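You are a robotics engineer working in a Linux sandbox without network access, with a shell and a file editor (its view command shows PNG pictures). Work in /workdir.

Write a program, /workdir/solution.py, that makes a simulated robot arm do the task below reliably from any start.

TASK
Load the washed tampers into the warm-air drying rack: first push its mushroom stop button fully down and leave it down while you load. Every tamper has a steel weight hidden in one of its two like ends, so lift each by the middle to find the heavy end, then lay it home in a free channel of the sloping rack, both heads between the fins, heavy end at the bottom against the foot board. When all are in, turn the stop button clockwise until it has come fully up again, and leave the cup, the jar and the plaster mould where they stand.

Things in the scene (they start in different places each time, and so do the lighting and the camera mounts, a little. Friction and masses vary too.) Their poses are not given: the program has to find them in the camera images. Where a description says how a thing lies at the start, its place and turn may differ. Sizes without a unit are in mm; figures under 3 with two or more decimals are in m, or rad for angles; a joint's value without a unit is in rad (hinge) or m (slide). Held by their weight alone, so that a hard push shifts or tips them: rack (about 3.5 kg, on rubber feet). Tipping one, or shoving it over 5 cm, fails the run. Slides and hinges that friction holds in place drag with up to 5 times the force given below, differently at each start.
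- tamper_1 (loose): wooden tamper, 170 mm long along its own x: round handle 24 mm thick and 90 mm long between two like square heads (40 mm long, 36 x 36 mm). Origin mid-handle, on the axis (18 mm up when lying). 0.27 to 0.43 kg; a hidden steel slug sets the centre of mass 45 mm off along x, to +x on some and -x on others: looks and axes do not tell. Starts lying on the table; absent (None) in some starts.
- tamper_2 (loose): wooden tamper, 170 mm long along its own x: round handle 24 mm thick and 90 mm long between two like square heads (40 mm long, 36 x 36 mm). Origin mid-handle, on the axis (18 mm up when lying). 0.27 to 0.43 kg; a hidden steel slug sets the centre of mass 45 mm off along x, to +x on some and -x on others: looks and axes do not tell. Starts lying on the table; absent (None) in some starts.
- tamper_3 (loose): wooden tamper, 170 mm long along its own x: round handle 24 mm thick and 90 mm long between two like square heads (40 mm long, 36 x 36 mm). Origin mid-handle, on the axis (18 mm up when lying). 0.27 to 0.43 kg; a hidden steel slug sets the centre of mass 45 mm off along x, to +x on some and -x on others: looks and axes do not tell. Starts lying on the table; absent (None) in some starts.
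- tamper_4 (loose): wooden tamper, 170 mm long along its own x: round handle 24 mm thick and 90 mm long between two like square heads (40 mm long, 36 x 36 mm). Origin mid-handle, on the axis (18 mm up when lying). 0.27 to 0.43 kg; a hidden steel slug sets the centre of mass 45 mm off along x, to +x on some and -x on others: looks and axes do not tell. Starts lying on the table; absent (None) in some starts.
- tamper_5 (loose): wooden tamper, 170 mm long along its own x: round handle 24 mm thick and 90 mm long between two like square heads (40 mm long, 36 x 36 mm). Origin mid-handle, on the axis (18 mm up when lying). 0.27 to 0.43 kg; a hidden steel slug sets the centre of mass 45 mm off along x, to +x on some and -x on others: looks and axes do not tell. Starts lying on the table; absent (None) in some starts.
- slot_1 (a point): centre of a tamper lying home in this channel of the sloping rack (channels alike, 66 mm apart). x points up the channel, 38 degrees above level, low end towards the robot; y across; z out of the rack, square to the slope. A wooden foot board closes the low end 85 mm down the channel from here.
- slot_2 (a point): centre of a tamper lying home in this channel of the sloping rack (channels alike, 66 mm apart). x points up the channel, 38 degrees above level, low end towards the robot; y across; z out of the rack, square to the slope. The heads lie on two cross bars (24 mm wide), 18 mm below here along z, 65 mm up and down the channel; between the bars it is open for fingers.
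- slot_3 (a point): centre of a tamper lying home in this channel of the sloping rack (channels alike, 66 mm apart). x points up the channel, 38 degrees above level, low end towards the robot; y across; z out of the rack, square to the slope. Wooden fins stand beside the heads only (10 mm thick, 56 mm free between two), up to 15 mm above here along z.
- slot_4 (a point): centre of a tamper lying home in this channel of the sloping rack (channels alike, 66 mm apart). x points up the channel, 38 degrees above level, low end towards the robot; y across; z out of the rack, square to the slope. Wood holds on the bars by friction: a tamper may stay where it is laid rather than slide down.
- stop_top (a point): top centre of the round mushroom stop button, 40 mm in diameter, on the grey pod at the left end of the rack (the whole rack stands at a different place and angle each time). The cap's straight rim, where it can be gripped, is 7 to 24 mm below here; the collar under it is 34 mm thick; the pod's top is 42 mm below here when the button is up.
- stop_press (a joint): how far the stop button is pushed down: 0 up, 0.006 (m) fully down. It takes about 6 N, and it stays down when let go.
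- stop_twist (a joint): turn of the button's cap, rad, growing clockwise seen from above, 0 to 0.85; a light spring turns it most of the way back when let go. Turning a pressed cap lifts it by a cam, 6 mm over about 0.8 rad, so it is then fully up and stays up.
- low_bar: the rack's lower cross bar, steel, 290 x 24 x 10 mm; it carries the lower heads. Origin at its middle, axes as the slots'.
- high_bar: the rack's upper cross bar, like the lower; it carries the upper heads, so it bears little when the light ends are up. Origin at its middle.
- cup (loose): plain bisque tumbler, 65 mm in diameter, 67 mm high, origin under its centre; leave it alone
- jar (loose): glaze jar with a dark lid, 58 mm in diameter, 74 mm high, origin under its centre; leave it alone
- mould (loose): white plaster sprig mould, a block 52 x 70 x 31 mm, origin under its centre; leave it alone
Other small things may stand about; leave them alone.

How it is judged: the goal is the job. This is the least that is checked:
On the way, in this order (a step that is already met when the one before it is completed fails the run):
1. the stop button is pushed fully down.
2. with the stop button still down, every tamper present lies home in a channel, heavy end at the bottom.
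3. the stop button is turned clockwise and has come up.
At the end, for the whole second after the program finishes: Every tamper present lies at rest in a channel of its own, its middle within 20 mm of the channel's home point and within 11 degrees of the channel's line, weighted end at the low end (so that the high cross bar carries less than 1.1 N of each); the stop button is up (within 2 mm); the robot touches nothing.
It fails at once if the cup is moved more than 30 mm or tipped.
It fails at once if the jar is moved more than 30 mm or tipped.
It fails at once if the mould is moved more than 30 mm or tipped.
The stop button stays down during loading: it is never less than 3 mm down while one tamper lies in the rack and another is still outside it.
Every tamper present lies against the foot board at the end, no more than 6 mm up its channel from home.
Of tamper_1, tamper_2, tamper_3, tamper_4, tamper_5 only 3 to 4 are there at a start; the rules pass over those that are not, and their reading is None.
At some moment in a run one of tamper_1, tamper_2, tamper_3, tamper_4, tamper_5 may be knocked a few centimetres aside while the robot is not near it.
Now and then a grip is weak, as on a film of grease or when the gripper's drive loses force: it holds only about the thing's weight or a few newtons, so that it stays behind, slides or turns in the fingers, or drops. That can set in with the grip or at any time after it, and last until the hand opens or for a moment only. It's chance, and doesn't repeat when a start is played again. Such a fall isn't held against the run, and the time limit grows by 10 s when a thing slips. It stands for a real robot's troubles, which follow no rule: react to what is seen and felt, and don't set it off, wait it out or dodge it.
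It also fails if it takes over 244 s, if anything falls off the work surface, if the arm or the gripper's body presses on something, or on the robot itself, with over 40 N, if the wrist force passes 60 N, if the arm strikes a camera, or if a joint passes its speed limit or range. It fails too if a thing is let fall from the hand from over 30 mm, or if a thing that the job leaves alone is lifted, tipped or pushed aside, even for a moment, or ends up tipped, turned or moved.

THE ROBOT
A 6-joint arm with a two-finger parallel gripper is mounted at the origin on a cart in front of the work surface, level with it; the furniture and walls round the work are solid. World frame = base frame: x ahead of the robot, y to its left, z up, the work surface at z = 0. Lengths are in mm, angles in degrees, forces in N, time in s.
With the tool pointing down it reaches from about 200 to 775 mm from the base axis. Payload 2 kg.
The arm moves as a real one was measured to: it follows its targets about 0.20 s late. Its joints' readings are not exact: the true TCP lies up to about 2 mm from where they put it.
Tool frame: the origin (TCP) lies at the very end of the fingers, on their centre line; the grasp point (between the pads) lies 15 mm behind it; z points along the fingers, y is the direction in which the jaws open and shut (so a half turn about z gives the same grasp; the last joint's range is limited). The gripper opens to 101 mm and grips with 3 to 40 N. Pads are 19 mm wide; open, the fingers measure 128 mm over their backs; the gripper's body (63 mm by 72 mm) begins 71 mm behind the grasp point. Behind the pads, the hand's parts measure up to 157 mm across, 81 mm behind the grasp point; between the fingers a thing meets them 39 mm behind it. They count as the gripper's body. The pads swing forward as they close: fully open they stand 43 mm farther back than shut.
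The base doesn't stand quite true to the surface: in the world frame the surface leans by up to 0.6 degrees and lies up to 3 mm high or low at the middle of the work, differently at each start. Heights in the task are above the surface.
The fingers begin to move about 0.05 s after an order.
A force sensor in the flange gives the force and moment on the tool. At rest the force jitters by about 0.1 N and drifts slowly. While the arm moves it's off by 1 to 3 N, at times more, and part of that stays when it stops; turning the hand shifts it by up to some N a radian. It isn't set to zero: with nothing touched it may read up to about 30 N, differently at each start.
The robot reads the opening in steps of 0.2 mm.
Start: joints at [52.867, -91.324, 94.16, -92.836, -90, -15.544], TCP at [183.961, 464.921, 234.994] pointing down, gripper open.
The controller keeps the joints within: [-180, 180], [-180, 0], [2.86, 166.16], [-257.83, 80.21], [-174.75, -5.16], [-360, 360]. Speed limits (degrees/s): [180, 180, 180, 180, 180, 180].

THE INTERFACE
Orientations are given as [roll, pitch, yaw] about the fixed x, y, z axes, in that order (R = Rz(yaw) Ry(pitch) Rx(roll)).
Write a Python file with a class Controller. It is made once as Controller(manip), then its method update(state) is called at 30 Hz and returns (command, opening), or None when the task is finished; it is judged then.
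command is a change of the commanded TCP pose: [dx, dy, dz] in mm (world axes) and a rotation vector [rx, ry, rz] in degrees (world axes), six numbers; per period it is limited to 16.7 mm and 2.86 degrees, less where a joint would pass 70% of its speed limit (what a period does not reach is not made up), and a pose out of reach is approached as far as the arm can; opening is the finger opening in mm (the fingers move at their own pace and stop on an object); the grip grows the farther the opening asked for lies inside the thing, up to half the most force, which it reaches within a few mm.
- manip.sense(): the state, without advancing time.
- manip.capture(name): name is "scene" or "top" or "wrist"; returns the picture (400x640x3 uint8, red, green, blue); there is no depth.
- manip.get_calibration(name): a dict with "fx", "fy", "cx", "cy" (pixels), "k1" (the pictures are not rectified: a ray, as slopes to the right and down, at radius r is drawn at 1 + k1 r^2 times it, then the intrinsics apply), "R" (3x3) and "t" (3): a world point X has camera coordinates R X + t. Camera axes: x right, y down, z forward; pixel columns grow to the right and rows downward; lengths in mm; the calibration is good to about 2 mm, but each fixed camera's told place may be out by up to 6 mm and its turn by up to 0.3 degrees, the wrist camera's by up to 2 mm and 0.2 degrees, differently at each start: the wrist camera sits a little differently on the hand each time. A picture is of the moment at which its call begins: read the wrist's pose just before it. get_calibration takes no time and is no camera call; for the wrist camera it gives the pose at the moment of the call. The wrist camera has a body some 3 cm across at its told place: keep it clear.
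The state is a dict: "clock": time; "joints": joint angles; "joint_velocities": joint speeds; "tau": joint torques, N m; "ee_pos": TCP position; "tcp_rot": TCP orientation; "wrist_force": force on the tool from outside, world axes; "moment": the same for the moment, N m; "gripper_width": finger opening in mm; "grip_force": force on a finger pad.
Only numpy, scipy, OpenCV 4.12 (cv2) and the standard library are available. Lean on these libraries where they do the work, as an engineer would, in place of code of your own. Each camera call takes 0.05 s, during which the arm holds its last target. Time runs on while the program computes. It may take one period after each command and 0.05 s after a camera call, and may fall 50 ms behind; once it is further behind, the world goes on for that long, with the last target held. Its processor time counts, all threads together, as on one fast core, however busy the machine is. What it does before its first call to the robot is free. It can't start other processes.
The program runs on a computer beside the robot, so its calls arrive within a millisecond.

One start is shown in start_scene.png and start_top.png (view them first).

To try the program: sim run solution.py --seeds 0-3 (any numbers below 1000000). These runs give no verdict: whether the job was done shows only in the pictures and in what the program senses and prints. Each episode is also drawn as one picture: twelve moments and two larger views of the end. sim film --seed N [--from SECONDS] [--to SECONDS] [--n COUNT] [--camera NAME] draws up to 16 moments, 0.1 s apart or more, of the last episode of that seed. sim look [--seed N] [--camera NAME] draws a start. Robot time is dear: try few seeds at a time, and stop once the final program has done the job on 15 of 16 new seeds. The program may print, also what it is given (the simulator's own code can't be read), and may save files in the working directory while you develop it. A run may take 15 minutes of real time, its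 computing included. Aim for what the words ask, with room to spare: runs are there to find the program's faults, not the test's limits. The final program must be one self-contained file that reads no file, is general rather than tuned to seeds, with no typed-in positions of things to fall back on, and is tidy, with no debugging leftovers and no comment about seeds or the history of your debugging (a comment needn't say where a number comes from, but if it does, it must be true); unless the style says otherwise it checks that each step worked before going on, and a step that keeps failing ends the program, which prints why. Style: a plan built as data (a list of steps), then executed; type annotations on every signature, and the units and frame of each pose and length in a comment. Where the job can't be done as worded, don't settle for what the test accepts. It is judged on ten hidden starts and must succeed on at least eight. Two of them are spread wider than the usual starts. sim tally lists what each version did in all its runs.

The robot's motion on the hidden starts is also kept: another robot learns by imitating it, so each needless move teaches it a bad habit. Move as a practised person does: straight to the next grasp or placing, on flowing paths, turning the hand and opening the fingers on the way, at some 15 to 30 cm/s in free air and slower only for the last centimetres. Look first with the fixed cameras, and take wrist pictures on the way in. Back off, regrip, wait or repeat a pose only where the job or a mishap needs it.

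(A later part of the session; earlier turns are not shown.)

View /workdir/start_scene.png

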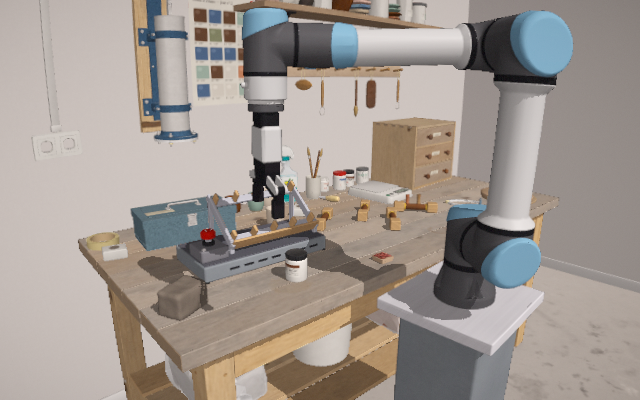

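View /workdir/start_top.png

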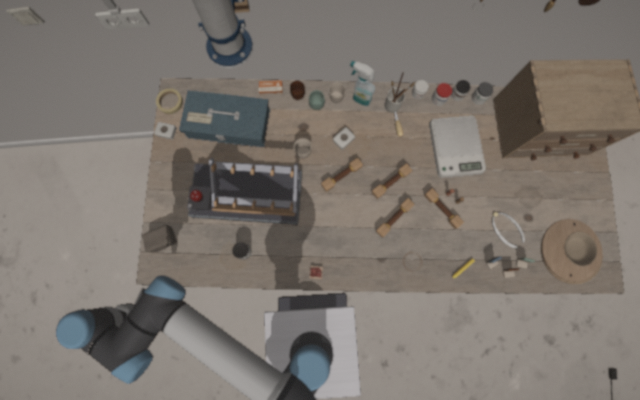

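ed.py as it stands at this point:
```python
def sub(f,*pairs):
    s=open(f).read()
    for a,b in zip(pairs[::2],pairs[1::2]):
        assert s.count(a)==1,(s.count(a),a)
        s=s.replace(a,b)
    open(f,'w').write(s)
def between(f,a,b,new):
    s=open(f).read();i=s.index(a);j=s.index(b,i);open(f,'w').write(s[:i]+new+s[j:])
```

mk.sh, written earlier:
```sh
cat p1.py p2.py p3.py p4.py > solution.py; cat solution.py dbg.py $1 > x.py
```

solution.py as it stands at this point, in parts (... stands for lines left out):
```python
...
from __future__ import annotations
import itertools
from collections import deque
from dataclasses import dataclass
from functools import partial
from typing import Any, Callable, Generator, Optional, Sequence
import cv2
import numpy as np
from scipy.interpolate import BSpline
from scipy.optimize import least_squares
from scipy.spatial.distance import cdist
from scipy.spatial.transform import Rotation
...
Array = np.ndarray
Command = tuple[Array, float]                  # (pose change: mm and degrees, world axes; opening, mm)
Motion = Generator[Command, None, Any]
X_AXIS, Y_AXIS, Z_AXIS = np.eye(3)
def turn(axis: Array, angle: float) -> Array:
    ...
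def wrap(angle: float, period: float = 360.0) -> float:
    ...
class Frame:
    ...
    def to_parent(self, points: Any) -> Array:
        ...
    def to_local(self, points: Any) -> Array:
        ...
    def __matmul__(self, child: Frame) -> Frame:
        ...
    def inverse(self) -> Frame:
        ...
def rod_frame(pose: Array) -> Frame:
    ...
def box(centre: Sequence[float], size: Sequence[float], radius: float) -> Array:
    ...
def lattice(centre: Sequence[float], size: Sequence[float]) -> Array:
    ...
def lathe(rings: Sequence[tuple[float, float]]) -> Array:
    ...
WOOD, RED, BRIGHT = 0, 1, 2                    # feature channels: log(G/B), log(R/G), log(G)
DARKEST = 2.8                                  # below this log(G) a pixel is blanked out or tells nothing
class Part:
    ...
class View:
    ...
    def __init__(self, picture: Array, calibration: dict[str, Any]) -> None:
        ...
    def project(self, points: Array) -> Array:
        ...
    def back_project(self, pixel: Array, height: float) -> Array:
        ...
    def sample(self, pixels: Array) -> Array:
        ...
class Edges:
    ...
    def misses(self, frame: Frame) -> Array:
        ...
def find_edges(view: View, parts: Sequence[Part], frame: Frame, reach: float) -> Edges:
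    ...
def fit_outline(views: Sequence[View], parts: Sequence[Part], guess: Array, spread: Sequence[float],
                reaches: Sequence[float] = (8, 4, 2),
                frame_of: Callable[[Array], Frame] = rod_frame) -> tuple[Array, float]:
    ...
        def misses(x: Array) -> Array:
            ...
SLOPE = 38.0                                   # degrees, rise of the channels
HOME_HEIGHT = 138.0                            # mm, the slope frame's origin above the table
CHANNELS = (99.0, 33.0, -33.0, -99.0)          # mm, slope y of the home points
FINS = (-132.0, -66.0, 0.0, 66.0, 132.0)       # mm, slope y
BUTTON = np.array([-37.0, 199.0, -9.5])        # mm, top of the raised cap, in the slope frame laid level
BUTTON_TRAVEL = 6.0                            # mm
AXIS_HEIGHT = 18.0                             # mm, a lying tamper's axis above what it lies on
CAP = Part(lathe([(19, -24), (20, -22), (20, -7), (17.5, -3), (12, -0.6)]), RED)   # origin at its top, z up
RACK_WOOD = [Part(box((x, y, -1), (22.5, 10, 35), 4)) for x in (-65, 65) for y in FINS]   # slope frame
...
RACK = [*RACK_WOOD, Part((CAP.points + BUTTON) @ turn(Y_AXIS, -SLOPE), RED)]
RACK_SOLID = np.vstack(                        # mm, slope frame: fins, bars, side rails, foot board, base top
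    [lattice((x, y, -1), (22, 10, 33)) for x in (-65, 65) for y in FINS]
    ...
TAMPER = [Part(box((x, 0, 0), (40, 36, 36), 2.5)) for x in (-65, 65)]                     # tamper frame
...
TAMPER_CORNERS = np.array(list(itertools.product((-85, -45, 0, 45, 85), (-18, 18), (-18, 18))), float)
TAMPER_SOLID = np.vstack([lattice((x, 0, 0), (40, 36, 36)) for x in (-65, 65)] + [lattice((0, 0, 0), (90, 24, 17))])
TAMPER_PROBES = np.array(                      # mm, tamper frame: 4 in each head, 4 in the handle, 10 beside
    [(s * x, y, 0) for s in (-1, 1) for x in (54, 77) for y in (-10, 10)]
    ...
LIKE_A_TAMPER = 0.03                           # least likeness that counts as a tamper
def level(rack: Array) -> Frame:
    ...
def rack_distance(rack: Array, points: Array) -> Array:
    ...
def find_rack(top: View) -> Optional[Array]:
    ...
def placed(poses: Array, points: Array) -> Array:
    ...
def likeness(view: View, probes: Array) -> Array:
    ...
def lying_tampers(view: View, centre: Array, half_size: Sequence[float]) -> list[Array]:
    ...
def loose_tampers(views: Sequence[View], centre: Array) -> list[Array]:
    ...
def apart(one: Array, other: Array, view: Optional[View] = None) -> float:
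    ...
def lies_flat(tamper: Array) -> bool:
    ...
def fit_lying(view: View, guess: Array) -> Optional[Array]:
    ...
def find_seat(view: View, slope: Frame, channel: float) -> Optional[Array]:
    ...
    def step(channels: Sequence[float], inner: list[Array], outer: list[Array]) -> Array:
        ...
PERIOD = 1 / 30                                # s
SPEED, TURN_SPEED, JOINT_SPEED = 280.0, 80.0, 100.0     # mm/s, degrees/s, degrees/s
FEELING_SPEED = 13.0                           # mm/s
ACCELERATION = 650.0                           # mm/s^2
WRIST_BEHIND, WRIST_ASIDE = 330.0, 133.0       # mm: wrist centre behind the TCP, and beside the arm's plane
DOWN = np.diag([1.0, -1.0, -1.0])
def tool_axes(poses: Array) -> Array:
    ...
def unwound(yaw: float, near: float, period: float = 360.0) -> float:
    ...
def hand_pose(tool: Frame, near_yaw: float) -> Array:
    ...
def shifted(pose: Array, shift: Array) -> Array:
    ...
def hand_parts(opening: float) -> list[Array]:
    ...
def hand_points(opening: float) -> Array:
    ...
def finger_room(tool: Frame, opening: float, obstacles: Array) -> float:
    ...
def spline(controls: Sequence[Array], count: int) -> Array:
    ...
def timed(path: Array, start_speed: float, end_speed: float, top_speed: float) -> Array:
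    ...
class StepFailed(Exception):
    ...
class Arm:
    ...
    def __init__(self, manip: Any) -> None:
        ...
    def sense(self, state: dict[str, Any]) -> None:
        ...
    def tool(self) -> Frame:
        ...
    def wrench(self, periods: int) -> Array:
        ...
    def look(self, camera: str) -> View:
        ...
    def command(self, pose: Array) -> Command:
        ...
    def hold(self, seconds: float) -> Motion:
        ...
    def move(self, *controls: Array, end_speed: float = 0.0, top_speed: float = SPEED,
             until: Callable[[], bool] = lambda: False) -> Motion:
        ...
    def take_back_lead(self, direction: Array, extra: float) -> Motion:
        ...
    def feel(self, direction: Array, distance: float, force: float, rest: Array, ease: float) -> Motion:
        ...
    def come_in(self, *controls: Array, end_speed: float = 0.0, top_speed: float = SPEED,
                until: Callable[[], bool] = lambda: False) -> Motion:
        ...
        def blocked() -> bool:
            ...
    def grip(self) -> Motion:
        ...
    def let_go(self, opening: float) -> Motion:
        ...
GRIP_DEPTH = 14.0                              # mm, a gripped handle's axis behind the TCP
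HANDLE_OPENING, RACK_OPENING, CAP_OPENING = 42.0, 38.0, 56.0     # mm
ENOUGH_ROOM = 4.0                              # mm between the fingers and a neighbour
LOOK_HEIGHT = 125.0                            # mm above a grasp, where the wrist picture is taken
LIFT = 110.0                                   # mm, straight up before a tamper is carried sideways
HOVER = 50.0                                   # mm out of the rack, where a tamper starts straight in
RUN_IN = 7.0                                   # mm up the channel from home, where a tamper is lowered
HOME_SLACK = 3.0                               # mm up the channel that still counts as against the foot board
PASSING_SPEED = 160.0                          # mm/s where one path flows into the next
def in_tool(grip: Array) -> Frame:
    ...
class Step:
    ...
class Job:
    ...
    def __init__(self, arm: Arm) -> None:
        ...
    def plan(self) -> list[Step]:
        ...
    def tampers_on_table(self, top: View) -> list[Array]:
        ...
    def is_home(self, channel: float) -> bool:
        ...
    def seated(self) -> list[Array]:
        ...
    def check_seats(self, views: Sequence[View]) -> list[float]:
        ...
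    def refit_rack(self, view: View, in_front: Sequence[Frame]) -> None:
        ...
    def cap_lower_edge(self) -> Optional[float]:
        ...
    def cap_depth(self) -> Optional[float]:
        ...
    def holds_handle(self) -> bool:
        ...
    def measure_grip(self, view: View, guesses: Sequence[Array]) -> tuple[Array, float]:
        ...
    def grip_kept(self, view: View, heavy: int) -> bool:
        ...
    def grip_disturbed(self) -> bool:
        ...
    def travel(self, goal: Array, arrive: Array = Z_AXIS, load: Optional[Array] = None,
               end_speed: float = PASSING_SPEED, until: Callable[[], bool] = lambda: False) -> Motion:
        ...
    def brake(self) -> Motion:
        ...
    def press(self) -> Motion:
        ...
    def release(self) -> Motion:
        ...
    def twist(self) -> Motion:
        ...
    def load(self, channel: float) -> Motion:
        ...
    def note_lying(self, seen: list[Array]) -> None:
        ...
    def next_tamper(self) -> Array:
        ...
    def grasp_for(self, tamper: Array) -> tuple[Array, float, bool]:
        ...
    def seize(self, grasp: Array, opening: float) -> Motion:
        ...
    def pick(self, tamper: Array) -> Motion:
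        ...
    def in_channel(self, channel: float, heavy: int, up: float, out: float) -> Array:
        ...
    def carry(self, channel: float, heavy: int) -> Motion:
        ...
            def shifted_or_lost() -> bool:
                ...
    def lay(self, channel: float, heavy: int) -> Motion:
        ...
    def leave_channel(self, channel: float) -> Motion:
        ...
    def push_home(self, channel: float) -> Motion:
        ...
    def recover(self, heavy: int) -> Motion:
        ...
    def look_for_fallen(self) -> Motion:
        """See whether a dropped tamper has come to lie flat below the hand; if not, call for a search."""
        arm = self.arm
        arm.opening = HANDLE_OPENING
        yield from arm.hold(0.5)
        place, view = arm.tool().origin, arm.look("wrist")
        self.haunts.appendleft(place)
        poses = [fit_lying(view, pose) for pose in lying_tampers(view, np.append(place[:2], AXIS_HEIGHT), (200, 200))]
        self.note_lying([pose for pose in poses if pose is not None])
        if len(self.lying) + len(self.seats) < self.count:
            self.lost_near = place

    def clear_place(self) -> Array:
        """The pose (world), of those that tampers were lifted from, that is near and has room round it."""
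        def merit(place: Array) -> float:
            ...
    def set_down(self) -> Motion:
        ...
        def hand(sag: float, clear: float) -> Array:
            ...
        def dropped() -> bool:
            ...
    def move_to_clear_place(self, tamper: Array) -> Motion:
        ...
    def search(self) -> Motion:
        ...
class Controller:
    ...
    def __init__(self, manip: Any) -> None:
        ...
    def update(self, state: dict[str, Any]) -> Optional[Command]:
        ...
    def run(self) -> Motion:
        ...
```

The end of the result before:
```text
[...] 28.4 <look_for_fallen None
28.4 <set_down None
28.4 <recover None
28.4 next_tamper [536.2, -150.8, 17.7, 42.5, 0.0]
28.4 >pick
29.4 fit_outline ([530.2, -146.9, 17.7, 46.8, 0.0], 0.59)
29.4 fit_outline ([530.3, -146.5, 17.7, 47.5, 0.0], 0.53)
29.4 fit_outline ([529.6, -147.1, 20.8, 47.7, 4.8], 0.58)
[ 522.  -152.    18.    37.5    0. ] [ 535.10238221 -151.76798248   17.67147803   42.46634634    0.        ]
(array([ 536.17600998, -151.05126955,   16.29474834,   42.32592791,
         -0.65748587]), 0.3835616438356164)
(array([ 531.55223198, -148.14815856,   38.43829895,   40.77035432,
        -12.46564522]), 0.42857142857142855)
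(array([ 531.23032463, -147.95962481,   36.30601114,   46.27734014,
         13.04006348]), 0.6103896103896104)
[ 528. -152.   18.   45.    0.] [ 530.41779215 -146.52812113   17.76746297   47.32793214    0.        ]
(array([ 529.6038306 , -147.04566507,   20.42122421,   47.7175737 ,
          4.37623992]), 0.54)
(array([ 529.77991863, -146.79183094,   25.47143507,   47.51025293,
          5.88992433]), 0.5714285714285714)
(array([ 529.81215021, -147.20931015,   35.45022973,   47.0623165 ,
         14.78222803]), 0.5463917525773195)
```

```bash
cd /workdir; python3 - <<'E'
from ed import *
sub('p4.py','''        self.note_lying([pose for pose in poses if pose is not None])
        if len(self.lying) + len(self.seats) < self.count:
''','''        self.note_lying([pose for pose in poses if pose is not None])
        solids = [rod_frame(pose).to_parent(TAMPER_SOLID) for pose in self.lying]
        leaning = (any(rack_distance(self.rack, solid).min() < 3 for solid in solids)
                   or any(cdist(*pair).min() < 3 for pair in itertools.combinations(solids, 2)))
        if leaning or len(self.lying) + len(self.seats) < self.count:
''')
E
sh mk.sh; cat solution.py | sed -n '/^# -* the job/,$p'
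```

```text
# ------------------------------------------------------------------------------------------ the job
# A grip is how a tamper sits in the hand: [slide along its own axis, shift across the jaws, depth of its
# axis behind the TCP (mm), heading, rise of the end on the camera's side (degrees)].

GRIP_DEPTH = 14.0                              # mm, a gripped handle's axis behind the TCP
HANDLE_OPENING, RACK_OPENING, CAP_OPENING = 42.0, 38.0, 56.0     # mm
ENOUGH_ROOM = 4.0                              # mm between the fingers and a neighbour
LOOK_HEIGHT = 125.0                            # mm above a grasp, where the wrist picture is taken
LIFT = 110.0                                   # mm, straight up before a tamper is carried sideways
HOVER = 50.0                                   # mm out of the rack, where a tamper starts straight in
RUN_IN = 7.0                                   # mm up the channel from home, where a tamper is lowered
HOME_SLACK = 3.0                               # mm up the channel that still counts as against the foot board
PASSING_SPEED = 160.0                          # mm/s where one path flows into the next


def in_tool(grip: Array) -> Frame:
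    """The tamper's frame in the tool frame."""
    axes = DOWN @ rod_frame(grip).axes
    return Frame(axes, axes[:, 0] * grip[0] + [0, grip[1], -grip[2]])


@dataclass
class Step:
    """One line of the plan: `action` is tried, up to `tries` times, until `done` holds."""
    name: str
    action: Callable[[], Motion]
    done: Callable[[], bool]
    tries: int


class Job:
    """What is known of the scene, and the actions the plan is made of."""

    def __init__(self, arm: Arm) -> None:
        self.arm = arm
        top = arm.look("top")
        rack = find_rack(top)
        if rack is None:
            raise StepFailed("the rack is not to be seen")
        self.rack = rack                               # pose of the slope frame, world
        self.seats: dict[float, Array] = {}            # channel: the middle of its tamper (mm, slope frame)
        self.lying = self.tampers_on_table(top)        # poses, world
        self.count = len(self.lying)
        if not 0 < self.count <= len(CHANNELS):
            raise StepFailed(f"{self.count} tampers seen for {len(CHANNELS)} channels")
        self.cleared: list[Array] = []                 # poses (world) that tampers were lifted from
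        self.lost_near: Optional[Array] = None         # mm, world: where to search for a tamper gone astray
        self.haunts = deque([rack[:3], np.mean(self.lying, axis=0)[:3]])   # mm, world: failing that, these
        self.held = np.zeros(5)                        # the grip on the tamper in the hand
        self.pad_force = 0.0                           # N, when the grip was last looked at
        self.top: Optional[View] = None                # a top picture taken while the hand was at rest
        self.cap_spot = np.zeros(3)                    # mm, world: the raised cap's top as first found
        self.cap_edge: Optional[float] = None          # mm, its lower edge then, in the scene picture
        self.pressed = self.released = False

    def plan(self) -> list[Step]:
        loads = [Step(f"load channel {CHANNELS.index(channel) + 1}", partial(self.load, channel),
                      partial(self.is_home, channel), 8) for channel in CHANNELS[-self.count:]]
        return [Step("press the stop button", self.press, lambda: self.pressed, 3),
                *loads,
                Step("turn the stop button up", self.release, lambda: self.released, 4)]

    # ---- seeing

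    def tampers_on_table(self, top: View) -> list[Array]:
        """Poses (world) of the tampers within the arm's reach, from the top picture."""
        poses = lying_tampers(top, np.array([500, 0, AXIS_HEIGHT + 4]), (330, 660))
        return [fit_outline([top], TAMPER, shifted(pose, -4 * Z_AXIS), (6, 6, 0, 5, 0), (8,))[0]
                for pose in poses if rack_distance(self.rack, pose[:3]) > 0]

    def is_home(self, channel: float) -> bool:
        return channel in self.seats and bool(self.seats[channel][0] < HOME_SLACK)

    def seated(self) -> list[Array]:
        """Poses (world) of the tampers in the channels."""
        return [np.append(rod_frame(self.rack).to_parent(seat), self.rack[3:]) for seat in self.seats.values()]

    def check_seats(self, views: Sequence[View]) -> list[float]:
        """Measure the tampers in the rack anew, as one may have been knocked; gives the channels found empty."""
        self.refit_rack(views[0], [])
        empty = []
        for channel in self.seats:
            seats = (find_seat(view, rod_frame(self.rack), channel) for view in views)
            seat = next((seat for seat in seats if seat is not None), None)
            if seat is None:
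                empty.append(channel)
            else:
                self.seats[channel] = seat
        return empty

    def refit_rack(self, view: View, in_front: Sequence[Frame]) -> None:
        """Refine the rack's pose from a wrist picture in which tampers (world frames) hide part of it."""
        slope = rod_frame(self.rack)
        frames = [*in_front, *map(rod_frame, self.seated())]
        hiding = [Part(slope.to_local(frame.to_parent(part.points)), traced=False)
                  for frame in frames for part in TAMPER[:3]]
        rack, share = fit_outline([view], RACK_WOOD + hiding, self.rack, (3, 3, 2, 0.5, 0), (7, 3))
        if share > 0.3:
            self.rack = rack

    def cap_lower_edge(self) -> Optional[float]:
        """How far (mm) below `cap_spot` the cap's red ends in a new scene picture; None if it is hidden."""
        view = self.arm.look("scene")
        across = np.cross(self.cap_spot - view.eye, Z_AXIS)
        aside, below = np.meshgrid(np.arange(-40, 40, 1.0), np.arange(-20, 60, 1.0))
        grid = self.cap_spot + aside[..., None] * across / np.linalg.norm(across) - below[..., None] * Z_AXIS
        red = np.clip((view.sample(view.project(grid))[..., RED] - 0.35) / 0.5, 0, 1)
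        if red.sum() < 750:                            # mm^2
            return None
        row = int(np.average(np.arange(len(red)), weights=red.sum(1)))
        middle = np.abs(aside[0] - np.average(aside, weights=red)) < 13
        return float(below[row, 0] + red[row:, middle].sum(0).mean())

    def cap_depth(self) -> Optional[float]:
        """How far (mm) the cap stands below its raised height; None if the scene camera cannot tell."""
        edge = self.cap_lower_edge()
        return None if edge is None or self.cap_edge is None else edge - self.cap_edge

    def holds_handle(self) -> bool:
        return bool(17 < self.arm.state["gripper_width"] < 33)

    def measure_grip(self, view: View, guesses: Sequence[Array]) -> tuple[Array, float]:
        """The grip that best fits a wrist picture, and the share of the outline that confirms it."""
        tool, best = self.arm.tool(), (guesses[0], 0.0)
        for guess in guesses:
            fit = fit_outline([view], TAMPER, guess, (4, 2, 2, 0, 12), (8, 4, 2), lambda grip: tool @ in_tool(grip))
            best = max(best, fit, key=lambda pair: pair[1])
            if best[1] > 0.7:
                break
        return best

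    def grip_kept(self, view: View, heavy: int) -> bool:
        """Note how the tamper now sits in the hand; tell whether it can be laid in the rack like that."""
        guesses = [self.held - [0, 0, 0, 0, heavy * sag] for sag in (0, 14, 28, 42)]
        grip, share = self.measure_grip(view, guesses)
        if share < 0.6 and not self.grip_disturbed():  # a poor view, but the pads have felt nothing
            return True
        self.held, self.pad_force = grip, self.arm.state["grip_force"]
        return share > 0.35 and abs(self.held[0]) < 15 and -8 < -heavy * self.held[4] < 48

    def grip_disturbed(self) -> bool:
        """Whether the pads have felt the tamper move since it was last looked at, or have lost it."""
        return not self.holds_handle() or abs(self.arm.state["grip_force"] - self.pad_force) > 0.35

    # ---- moving about

    def travel(self, goal: Array, arrive: Array = Z_AXIS, load: Optional[Array] = None,
               end_speed: float = PASSING_SPEED, until: Callable[[], bool] = lambda: False) -> Motion:
        """Go to the hand pose `goal` on the lowest arc that clears the rack, coming in against `arrive`.

        `load` holds points (mm, tool frame) of a carried tamper.
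        """
        arm = self.arm
        points = hand_points(max(arm.opening, 24.0))
        if np.linalg.norm(goal[:3] - arm.pose[:3]) < 25 and np.linalg.norm(goal[3:] - arm.pose[3:]) < 20:
            return (yield from arm.move(goal, end_speed=min(end_speed, 50), until=until))
        if load is not None:
            points = np.vstack([points, load])
        speed = np.linalg.norm(arm.velocity)
        leave = arm.velocity / speed if speed > 30 else Z_AXIS
        for out, back in sorted(itertools.product((0, 40, 80, 130, 190, 270), repeat=2), key=sum):
            controls = [shifted(arm.pose, leave * 40 + out * Z_AXIS), shifted(goal, arrive * 40 + back * Z_AXIS), goal]
            path = spline([arm.pose, *controls], 40)
            swept = points @ tool_axes(path).transpose(0, 2, 1) + path[:, None, :3]
            gaps = rack_distance(self.rack, swept).min(1)
            from_ends = np.linalg.norm(path[:, None, :3] - path[[0, -1], :3], axis=2)
            if np.all(gaps > np.minimum(22, (gaps[[0, -1]] - 2 + 0.15 * from_ends).min(1))):
                break
        return (yield from arm.move(*controls, end_speed=end_speed, until=until))

    def brake(self) -> Motion:
        velocity = self.arm.velocity
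        for share in (0.8, 0.6, 0.4, 0.2, 0.0):
            yield self.arm.command(shifted(self.arm.pose, velocity * share * PERIOD))

    # ---- the stop button

    def press(self) -> Motion:
        """Push the cap down with the shut fingers until it bottoms; find the rack exactly on the way in."""
        arm = self.arm
        arm.opening = 0.0
        above = np.array([*level(self.rack).to_parent(BUTTON + 80 * Z_AXIS), self.rack[3] + 25, 0, 0])
        side = arm.pose[:3] - above[:3]
        yield from arm.move(shifted(above, 0.2 * side + 40 * Z_AXIS), above, end_speed=90)
        rack, share = fit_outline([arm.look("wrist")], RACK, self.rack, (10, 10, 4, 3, 0), (18, 8, 4, 2))
        if share < 0.3:
            raise StepFailed("the wrist camera does not find the rack")
        self.rack = rack
        cap = np.append(level(rack).to_parent(BUTTON), above[3:])
        yield from arm.move(shifted(cap, 50 * Z_AXIS), shifted(cap, 35 * Z_AXIS), end_speed=90)
        if self.cap_edge is None:
            self.cap_spot = cap[:3]
            self.cap_edge = self.cap_lower_edge()
        yield from arm.move(shifted(cap, 4 * Z_AXIS), end_speed=FEELING_SPEED)
        rest, touch, drag, bottomed = arm.wrench(5), None, 0.0, False
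        while arm.pose[2] > cap[2] - 22 and not bottomed:
            yield arm.command(shifted(arm.pose, -Z_AXIS * FEELING_SPEED * PERIOD))
            force, height = (arm.wrench(1) - rest)[2], arm.state["ee_pos"][2]
            if touch is None and force > 3:
                touch = height
            if touch is None or touch - height < BUTTON_TRAVEL - 1:
                drag = force
            bottomed = force > min(drag + 5, 34)
        yield from arm.take_back_lead(-Z_AXIS, 0)
        self.top = arm.look("top")
        yield from arm.move(shifted(cap, 40 * Z_AXIS), end_speed=PASSING_SPEED)
        depth = self.cap_depth()
        if not bottomed or (depth is not None and depth < 4):
            yield from self.brake()
            raise StepFailed("the button did not go fully down")
        self.pressed = True

    def release(self) -> Motion:
        """Grip the cap's rim and turn it clockwise to its end stop, giving way as the cam lifts it."""
        arm = self.arm
        arm.opening = CAP_OPENING
        yaw = unwound(self.rack[3] + 115, arm.pose[3], 180)             # keeps the fingers off the side rail
        cap = np.array([*level(self.rack).to_parent(BUTTON - BUTTON_TRAVEL * Z_AXIS), yaw, 0, 0])
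        yield from self.travel(shifted(cap, 35 * Z_AXIS), end_speed=90)
        seen, share = fit_outline([arm.look("wrist")], [CAP], cap * [1, 1, 1, 0, 0, 0], (5, 5, 0, 0, 0, 0))
        if share > 0.4:
            cap[:2] = seen[:2]
        reached = yield from arm.come_in(shifted(cap, 10 * Z_AXIS), shifted(cap, -24 * Z_AXIS))
        stopped = reached and (yield from self.twist())
        yield from arm.let_go(CAP_OPENING)
        yield from arm.move(shifted(arm.pose, 70 * Z_AXIS))
        yield from arm.hold(0.1)
        depth = self.cap_depth()
        self.released = reached and (stopped if depth is None else depth < (1.8 if stopped else 1.0))
        if not self.released:
            raise StepFailed("the button has not come up")

    def twist(self) -> Motion:
        """Grip the cap and turn it, drawing it gently upward; tells whether the end stop was felt."""
        arm = self.arm
        rest = yield from arm.grip()
        start, axes = arm.pose, arm.tool().axes
        step, stop_ticks = 0.0, 0                      # degrees a period; periods spent at the end stop
        while stop_ticks < 8 and start[3] - arm.pose[3] < 75:
            angle = start[3] - arm.pose[3]
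            if stop_ticks or (angle > 45 and (arm.wrench(2) - rest)[5] > 450):
                stop_ticks += 1
            step = 0.0 if stop_ticks else min(step + 0.4, 1.6)
            push = arm.wrench(2)[:3] - arm.tool().axes @ axes.T @ rest[:3]              # N, world
            give = 0.012 * (push + (16 if stop_ticks else 8) * Z_AXIS)                  # mm
            cam = step * BUTTON_TRAVEL / 46 if angle < 60 else 0.0                      # mm
            yield arm.command(arm.pose + np.r_[give + cam * Z_AXIS, -step, 0, 0])
        return stop_ticks > 0

    # ---- the tampers

    def load(self, channel: float) -> Motion:
        """Fetch a tamper from the table, weigh its ends and lay it home in `channel`."""
        if self.lost_near is not None:
            yield from self.search()
        if channel not in self.seats:
            heavy = yield from self.pick(self.next_tamper())
            yield from self.carry(channel, heavy)
            yield from self.lay(channel, heavy)
        elif not self.is_home(channel):
            yield from self.push_home(channel)

    def note_lying(self, seen: list[Array]) -> None:
        """Take in the poses (world) of tampers just seen on the table; keep the others that must be hidden."""
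        hidden = [pose for pose in self.lying if all(apart(pose, other) > 40 for other in seen)]
        self.lying = seen + hidden[:max(0, self.count - len(self.seats) - len(seen))]

    def next_tamper(self) -> Array:
        """Look over the table anew and choose the nearest tamper that leaves room for the fingers."""
        self.note_lying(self.tampers_on_table(self.top or self.arm.look("top")))
< truncated lines 271-306 >
...pening = opening
        back = -tool_axes(grasp)[:, 2]
        if not (yield from arm.come_in(shifted(grasp, 85 * back), shifted(grasp, 50 * back), grasp, top_speed=200)):
            yield from arm.move(shifted(grasp, LOOK_HEIGHT * back))
            self.lost_near = grasp[:3]
            raise StepFailed("the fingers met something on the way in")
        rest = yield from arm.grip()
        if not self.holds_handle():
            yield from arm.let_go(opening)
            yield from arm.move(shifted(grasp, LOOK_HEIGHT * back))
            self.lost_near = grasp[:3]
            raise StepFailed("the fingers did not close on a handle")
        return rest

    def pick(self, tamper: Array) -> Motion:
        """Lift a lying tamper by the middle; gives +1 if its heavy end is on the camera's side, else -1."""
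        arm = self.arm
        arm.opening = HANDLE_OPENING
        yield from self.travel(shifted(self.grasp_for(tamper)[0], LOOK_HEIGHT * Z_AXIS))
        view = arm.look("wrist")
        expected = tamper
        self.lying = [pose for pose in self.lying if pose is not expected]
        nearby = lying_tampers(view, expected[:3], (80, 80))
        tamper = fit_lying(view, min(nearby, key=partial(apart, expected), default=expected))
        if tamper is None:
            self.lost_near = expected[:3]
            raise StepFailed("the tamper is not lying where it was seen")
        if apart(tamper, expected) < 18:               # the top camera is out by as much for the neighbours
            self.lying = [shifted(pose, tamper[:3] - expected[:3]) for pose in self.lying]
        grasp, opening, plain = self.grasp_for(tamper)
        if not plain and self.cleared:
            yield from self.brake()
            yield from self.move_to_clear_place(tamper)
            raise StepFailed("the tamper had to be moved clear first")
        rest = yield from self.seize(grasp, opening)
        self.cleared.append(tamper)
        yield from arm.move(shifted(grasp, LIFT * Z_AXIS), end_speed=PASSING_SPEED, top_speed=200)

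        moment = (np.median(list(arm.wrenches)[-9:], axis=0) - rest)[3:] @ arm.tool().axes[:, 1]   # N mm
        heavy = -1 if moment > 0 else 1
        self.held = np.array([(tamper[:3] - grasp[:3]) @ arm.tool().axes[:, 0], 0, GRIP_DEPTH, 0, -heavy * 4.0])
        self.pad_force = np.inf
        if self.holds_handle() and self.grip_kept(arm.look("wrist"), heavy) and abs(moment) > 50:
            return heavy
        yield from self.recover(heavy)
        raise StepFailed("the tamper slipped as it was lifted")

    def in_channel(self, channel: float, heavy: int, up: float, out: float) -> Array:
        """The hand pose that holds the tamper `up` the channel and `out` of the rack (mm) from home."""
        tamper = rod_frame(self.rack) @ Frame(turn(Z_AXIS, 90 + 90 * heavy), np.array([up, channel, out]))
        return hand_pose(tamper @ in_tool(self.held).inverse(), self.arm.pose[3])

    def carry(self, channel: float, heavy: int) -> Motion:
        """Bring the tamper over its channel, heavy end down the slope, and look at both once more."""
        arm = self.arm
        for _ in range(5):
            goal = self.in_channel(channel, heavy, RUN_IN, HOVER)
            load = np.vstack([in_tool(self.held - [0, 0, 0, 0, heavy * sag]).to_parent(TAMPER_CORNERS)
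                              for sag in (0, 10)])     # with room for it to sag further
            felt = deque([False] * 4, maxlen=4)        # let it settle for a few periods before looking

            def shifted_or_lost() -> bool:
                felt.append(self.grip_disturbed())
                return all(felt) or not self.holds_handle()

            yield from self.travel(goal, rod_frame(self.rack).axes[:, 2], load, 100, shifted_or_lost)
            view = arm.look("wrist")
            if not (self.holds_handle() and self.grip_kept(view, heavy)):
                break
            if np.linalg.norm(goal[:3] - arm.pose[:3]) < 25:
                self.refit_rack(view, [arm.tool() @ in_tool(self.held)])
                return
        yield from self.recover(heavy)
        raise StepFailed("the tamper slipped on the way")

    def lay(self, channel: float, heavy: int) -> Motion:
        """Lower the tamper on to the bars, slide it against the foot board, let go and check it."""
        arm = self.arm
        lowered = yield from arm.come_in(*(self.in_channel(channel, heavy, RUN_IN, out) for out in (30, 3)),
                                         end_speed=FEELING_SPEED, until=lambda: not self.holds_handle())
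        if not lowered and self.holds_handle():
            yield from self.recover(heavy)
            raise StepFailed("the tamper met something on the way into its channel")
        up, _, out = rod_frame(self.rack).axes.T
        rest = arm.wrench(6)
        for direction, distance, ease in ((-out, 14, 0.8), (-up, 20, -0.3)):
            if self.holds_handle():
                yield from arm.feel(direction, distance, 6, rest, ease)
        self.seats[channel] = channel * Y_AXIS
        yield from self.leave_channel(channel)

    def leave_channel(self, channel: float) -> Motion:
        """Let go, draw the hand out of the rack and check all its tampers on the way."""
        arm = self.arm
        arm.opening = RACK_OPENING
        yield from arm.hold(2 * PERIOD)
        top = arm.look("top")
        yield from arm.hold(2 * PERIOD)
        yield from arm.move(shifted(arm.pose, 55 * rod_frame(self.rack).axes[:, 2]), end_speed=PASSING_SPEED)
        if self.check_seats([arm.look("wrist")]):
            self.seats[channel] = np.array([HOME_SLACK, channel, 0])    # open until the search has settled it
            self.lost_near = self.rack[:3]
            raise StepFailed("a tamper does not lie properly in its channel")
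        if not self.is_home(channel):
            raise StepFailed("the tamper is short of the foot board")
        self.top = top

    # ---- mishaps

    def push_home(self, channel: float) -> Motion:
        """Grip a tamper that lies too high in its channel and slide it down against the foot board."""
        arm = self.arm
        up, _, out = rod_frame(self.rack).axes.T
        heavy = -1 if abs(wrap(arm.pose[3] - self.rack[3])) < 90 else 1
        self.held = np.array([0, 0, 10.0, 0, 0])
        offset = self.seats[channel][0]
        across = channel + np.clip(self.seats[channel][1] - channel, -5, 5)
        arm.opening = RACK_OPENING
        yield from self.travel(self.in_channel(across, heavy, offset, 90), out)
        yield from self.seize(self.in_channel(across, heavy, offset, 0), RACK_OPENING)
        yield from arm.move(*(self.in_channel(channel, heavy, x, 1.5) for x in (offset, min(offset, RUN_IN))),
                            top_speed=60)
        yield from arm.hold(0.15)
        yield from arm.feel(-up, 20, 6, arm.wrench(3), -0.3)
        self.top = None
        yield from self.leave_channel(channel)

    def recover(self, heavy: int) -> Motion:
        """After a slip: put the tamper back on the table if it still hangs in the fingers."""
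        yield from self.brake()
        if self.holds_handle():
            guesses = [np.array([heavy * slide, 0, GRIP_DEPTH - 4, 0, -heavy * sag])
                       for slide in (0.0, 14.0, 28.0) for sag in (10.0, 25.0, 40.0, 55.0, 70.0)]
            grip, share = self.measure_grip(self.arm.look("wrist"), guesses)
            self.held = grip if share > 0.35 else guesses[-1]
            yield from self.set_down()
        else:
            yield from self.look_for_fallen()

    def look_for_fallen(self) -> Motion:
        """See whether a dropped tamper has come to lie flat below the hand; if not, call for a search."""
        arm = self.arm
        arm.opening = HANDLE_OPENING
        yield from arm.hold(0.5)
        place, view = arm.tool().origin, arm.look("wrist")
        self.haunts.appendleft(place)
        poses = [fit_lying(view, pose) for pose in lying_tampers(view, np.append(place[:2], AXIS_HEIGHT), (200, 200))]
        self.note_lying([pose for pose in poses if pose is not None])
        solids = [rod_frame(pose).to_parent(TAMPER_SOLID) for pose in self.lying]
        leaning = (any(rack_distance(self.rack, solid).min() < 3 for solid in solids)
                   or any(cdist(*pair).min() < 3 for pair in itertools.combinations(solids, 2)))
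        if leaning or len(self.lying) + len(self.seats) < self.count:
            self.lost_near = place

    def clear_place(self) -> Array:
        """The pose (world), of those that tampers were lifted from, that is near and has room round it."""
        def merit(place: Array) -> float:
            corners = rod_frame(place).to_parent(TAMPER_CORNERS)
            gaps = [cdist(corners, rod_frame(pose).to_parent(TAMPER_CORNERS)).min() - 10 for pose in self.lying]
            room = min(rack_distance(self.rack, corners).min(), 30, *gaps)
            return room - 0.05 * np.linalg.norm(place[:2] - self.arm.pose[:2])

        return max(self.cleared, key=merit)

    def set_down(self) -> Motion:
        """Lay the held tamper on a clear place: its low end first, then pivoting it level in the fingers."""
        arm = self.arm
        place = self.clear_place()
        slide, depth, rise = self.held[[0, 2, 4]]
        yaw = unwound(place[3], arm.pose[3], 180)
        way = turn(Z_AXIS, yaw)[:, 0] * (-1 if rise > 0 else 1)         # world, towards the low end
        lever = 85 + (-slide if rise > 0 else slide)                    # mm from the fingers to that end

        def hand(sag: float, clear: float) -> Array:
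            cos, sin = np.cos(np.radians(sag)), np.sin(np.radians(sag))
            height = lever * sin + AXIS_HEIGHT * (cos - 1) - depth + clear
            return np.array([*(place[:3] + way * (85 - lever * cos + AXIS_HEIGHT * sin) + height * Z_AXIS), yaw, 0, 0])

        def dropped() -> bool:
            return not self.holds_handle()

        sag = abs(rise)
        if np.linalg.norm(arm.pose[:2] - place[:2]) > 40 or arm.pose[2] < place[2] + 60:
            yield from self.travel(hand(sag, 70), load=in_tool(self.held).to_parent(TAMPER_CORNERS), until=dropped)
        if not dropped():
            yield from arm.move(hand(sag, 30), hand(sag, 12), end_speed=45, until=dropped)
        rest = arm.wrench(6)
        if not dropped():
            yield from arm.come_in(hand(sag, 0), hand(sag / 2, 0), hand(0, 6), end_speed=FEELING_SPEED,
                                   top_speed=45, until=dropped)
        fell = dropped()
        if fell:
            yield from self.brake()
        else:
            yield from arm.feel(-Z_AXIS, arm.pose[2] - place[2] + AXIS_HEIGHT + 3, 9, rest, 0)
            self.lying.append(place)
        yield from arm.let_go(HANDLE_OPENING)
        if arm.pose[2] < LOOK_HEIGHT:
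            yield from arm.move(shifted(arm.pose, (LOOK_HEIGHT - arm.pose[2]) * Z_AXIS))
        if fell:
            yield from self.look_for_fallen()

    def move_to_clear_place(self, tamper: Array) -> Motion:
        """Take up a tamper that lies awkwardly and put it where another was lifted from."""
        arm = self.arm
        grasp, opening, _ = self.grasp_for(tamper)
        back = -tool_axes(grasp)[:, 2]
        arm.opening = opening
        yield from self.travel(shifted(grasp, LOOK_HEIGHT * back), back)
        yield from self.seize(grasp, opening)
        yield from arm.move(shifted(grasp, 40 * back), shifted(grasp, 40 * back + 90 * Z_AXIS), top_speed=120)
        self.lying = [pose for pose in self.lying if apart(pose, tamper) > 25]
        yield from arm.move(arm.pose * [1, 1, 1, 1, 0, 0])
        yield from arm.hold(0.2)
        guesses = [np.array([slide, 0, 10, 0, rise]) for slide in (0.0, 20.0, -20.0) for rise in range(-60, 61, 15)]
        self.held = self.measure_grip(arm.look("wrist"), guesses)[0]
        yield from self.set_down()

    def search(self) -> Motion:
        """Look from two sides for a tamper gone astray; if it does not lie flat on the table, move it there."""
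        arm = self.arm
        arm.opening = 70.0
        centre, self.lost_near, self.top = self.lost_near, None, None
        by_rack = rack_distance(self.rack, np.append(centre[:2], 60)) < 90
        yaw = arm.pose[3]
        if by_rack:
            centre = 0.6 * self.rack[:3] + 0.4 * centre
            yaw = unwound(self.rack[3] + 180, yaw)     # camera downhill, so that it faces the slope
        ahead, aside, _ = turn(Z_AXIS, yaw).T
        views: list[View] = []
        for side in sorted((-50, 50), key=lambda side: side * aside @ (centre - arm.pose[:3])):
            goal = shifted(np.array([*centre[:2], 300 if by_rack else 200, yaw, 0, 0]), side * aside - 20 * ahead)
            goal[:2] *= min(1.0, 720 / np.linalg.norm(goal[:2]))
            yield from (arm.move(goal) if views else self.travel(goal, end_speed=0))
            views.append(arm.look("wrist"))
        yield from arm.hold(0.2)
        empty = self.check_seats(views) if by_rack else []
        found = loose_tampers(views, centre)
        for channel, seated in zip(self.seats, self.seated()):
            if channel in empty and any(apart(pose, seated) < 15 for pose in found):
                empty.remove(channel)
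            if channel not in empty:
                found = [pose for pose in found if all(apart(pose, seated, view) > 22 for view in views)]
        astray = [pose for pose in found if not lies_flat(pose)]
        for channel, pose in list(zip(self.seats, self.seated())):
            if channel in empty and (not astray or apart(pose, astray[0]) < 40):
                del self.seats[channel]
        self.note_lying([pose for pose in found if lies_flat(pose)])
        if astray and self.cleared:
            self.lost_near = centre if empty or len(astray) > 1 else None
            yield from self.move_to_clear_place(astray[0])
            raise StepFailed("a tamper had to be brought back to the table")


class Controller:
    """Makes the plan from the first picture and works through it, one command a period."""

    def __init__(self, manip: Any) -> None:
        self.arm = Arm(manip)
        self.motion = self.run()

    def update(self, state: dict[str, Any]) -> Optional[Command]:
        self.arm.sense(state)
        return next(self.motion, None)

    def run(self) -> Motion:
        try:
            plan = Job(self.arm).plan()
        except StepFailed as failure:
            print(f"stopped before moving: {failure}")
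            return
        while step := next((step for step in plan if not step.done()), None):
            if step.tries == 0:
                print(f"stopped: '{step.name}' keeps failing")
                return
            step.tries -= 1
            try:
                yield from step.action()
            except StepFailed as failure:
                print(f"{self.arm.state['clock']:.1f} s, {step.name}: {failure}")
        print("all tampers are loaded and the stop button is up")
```

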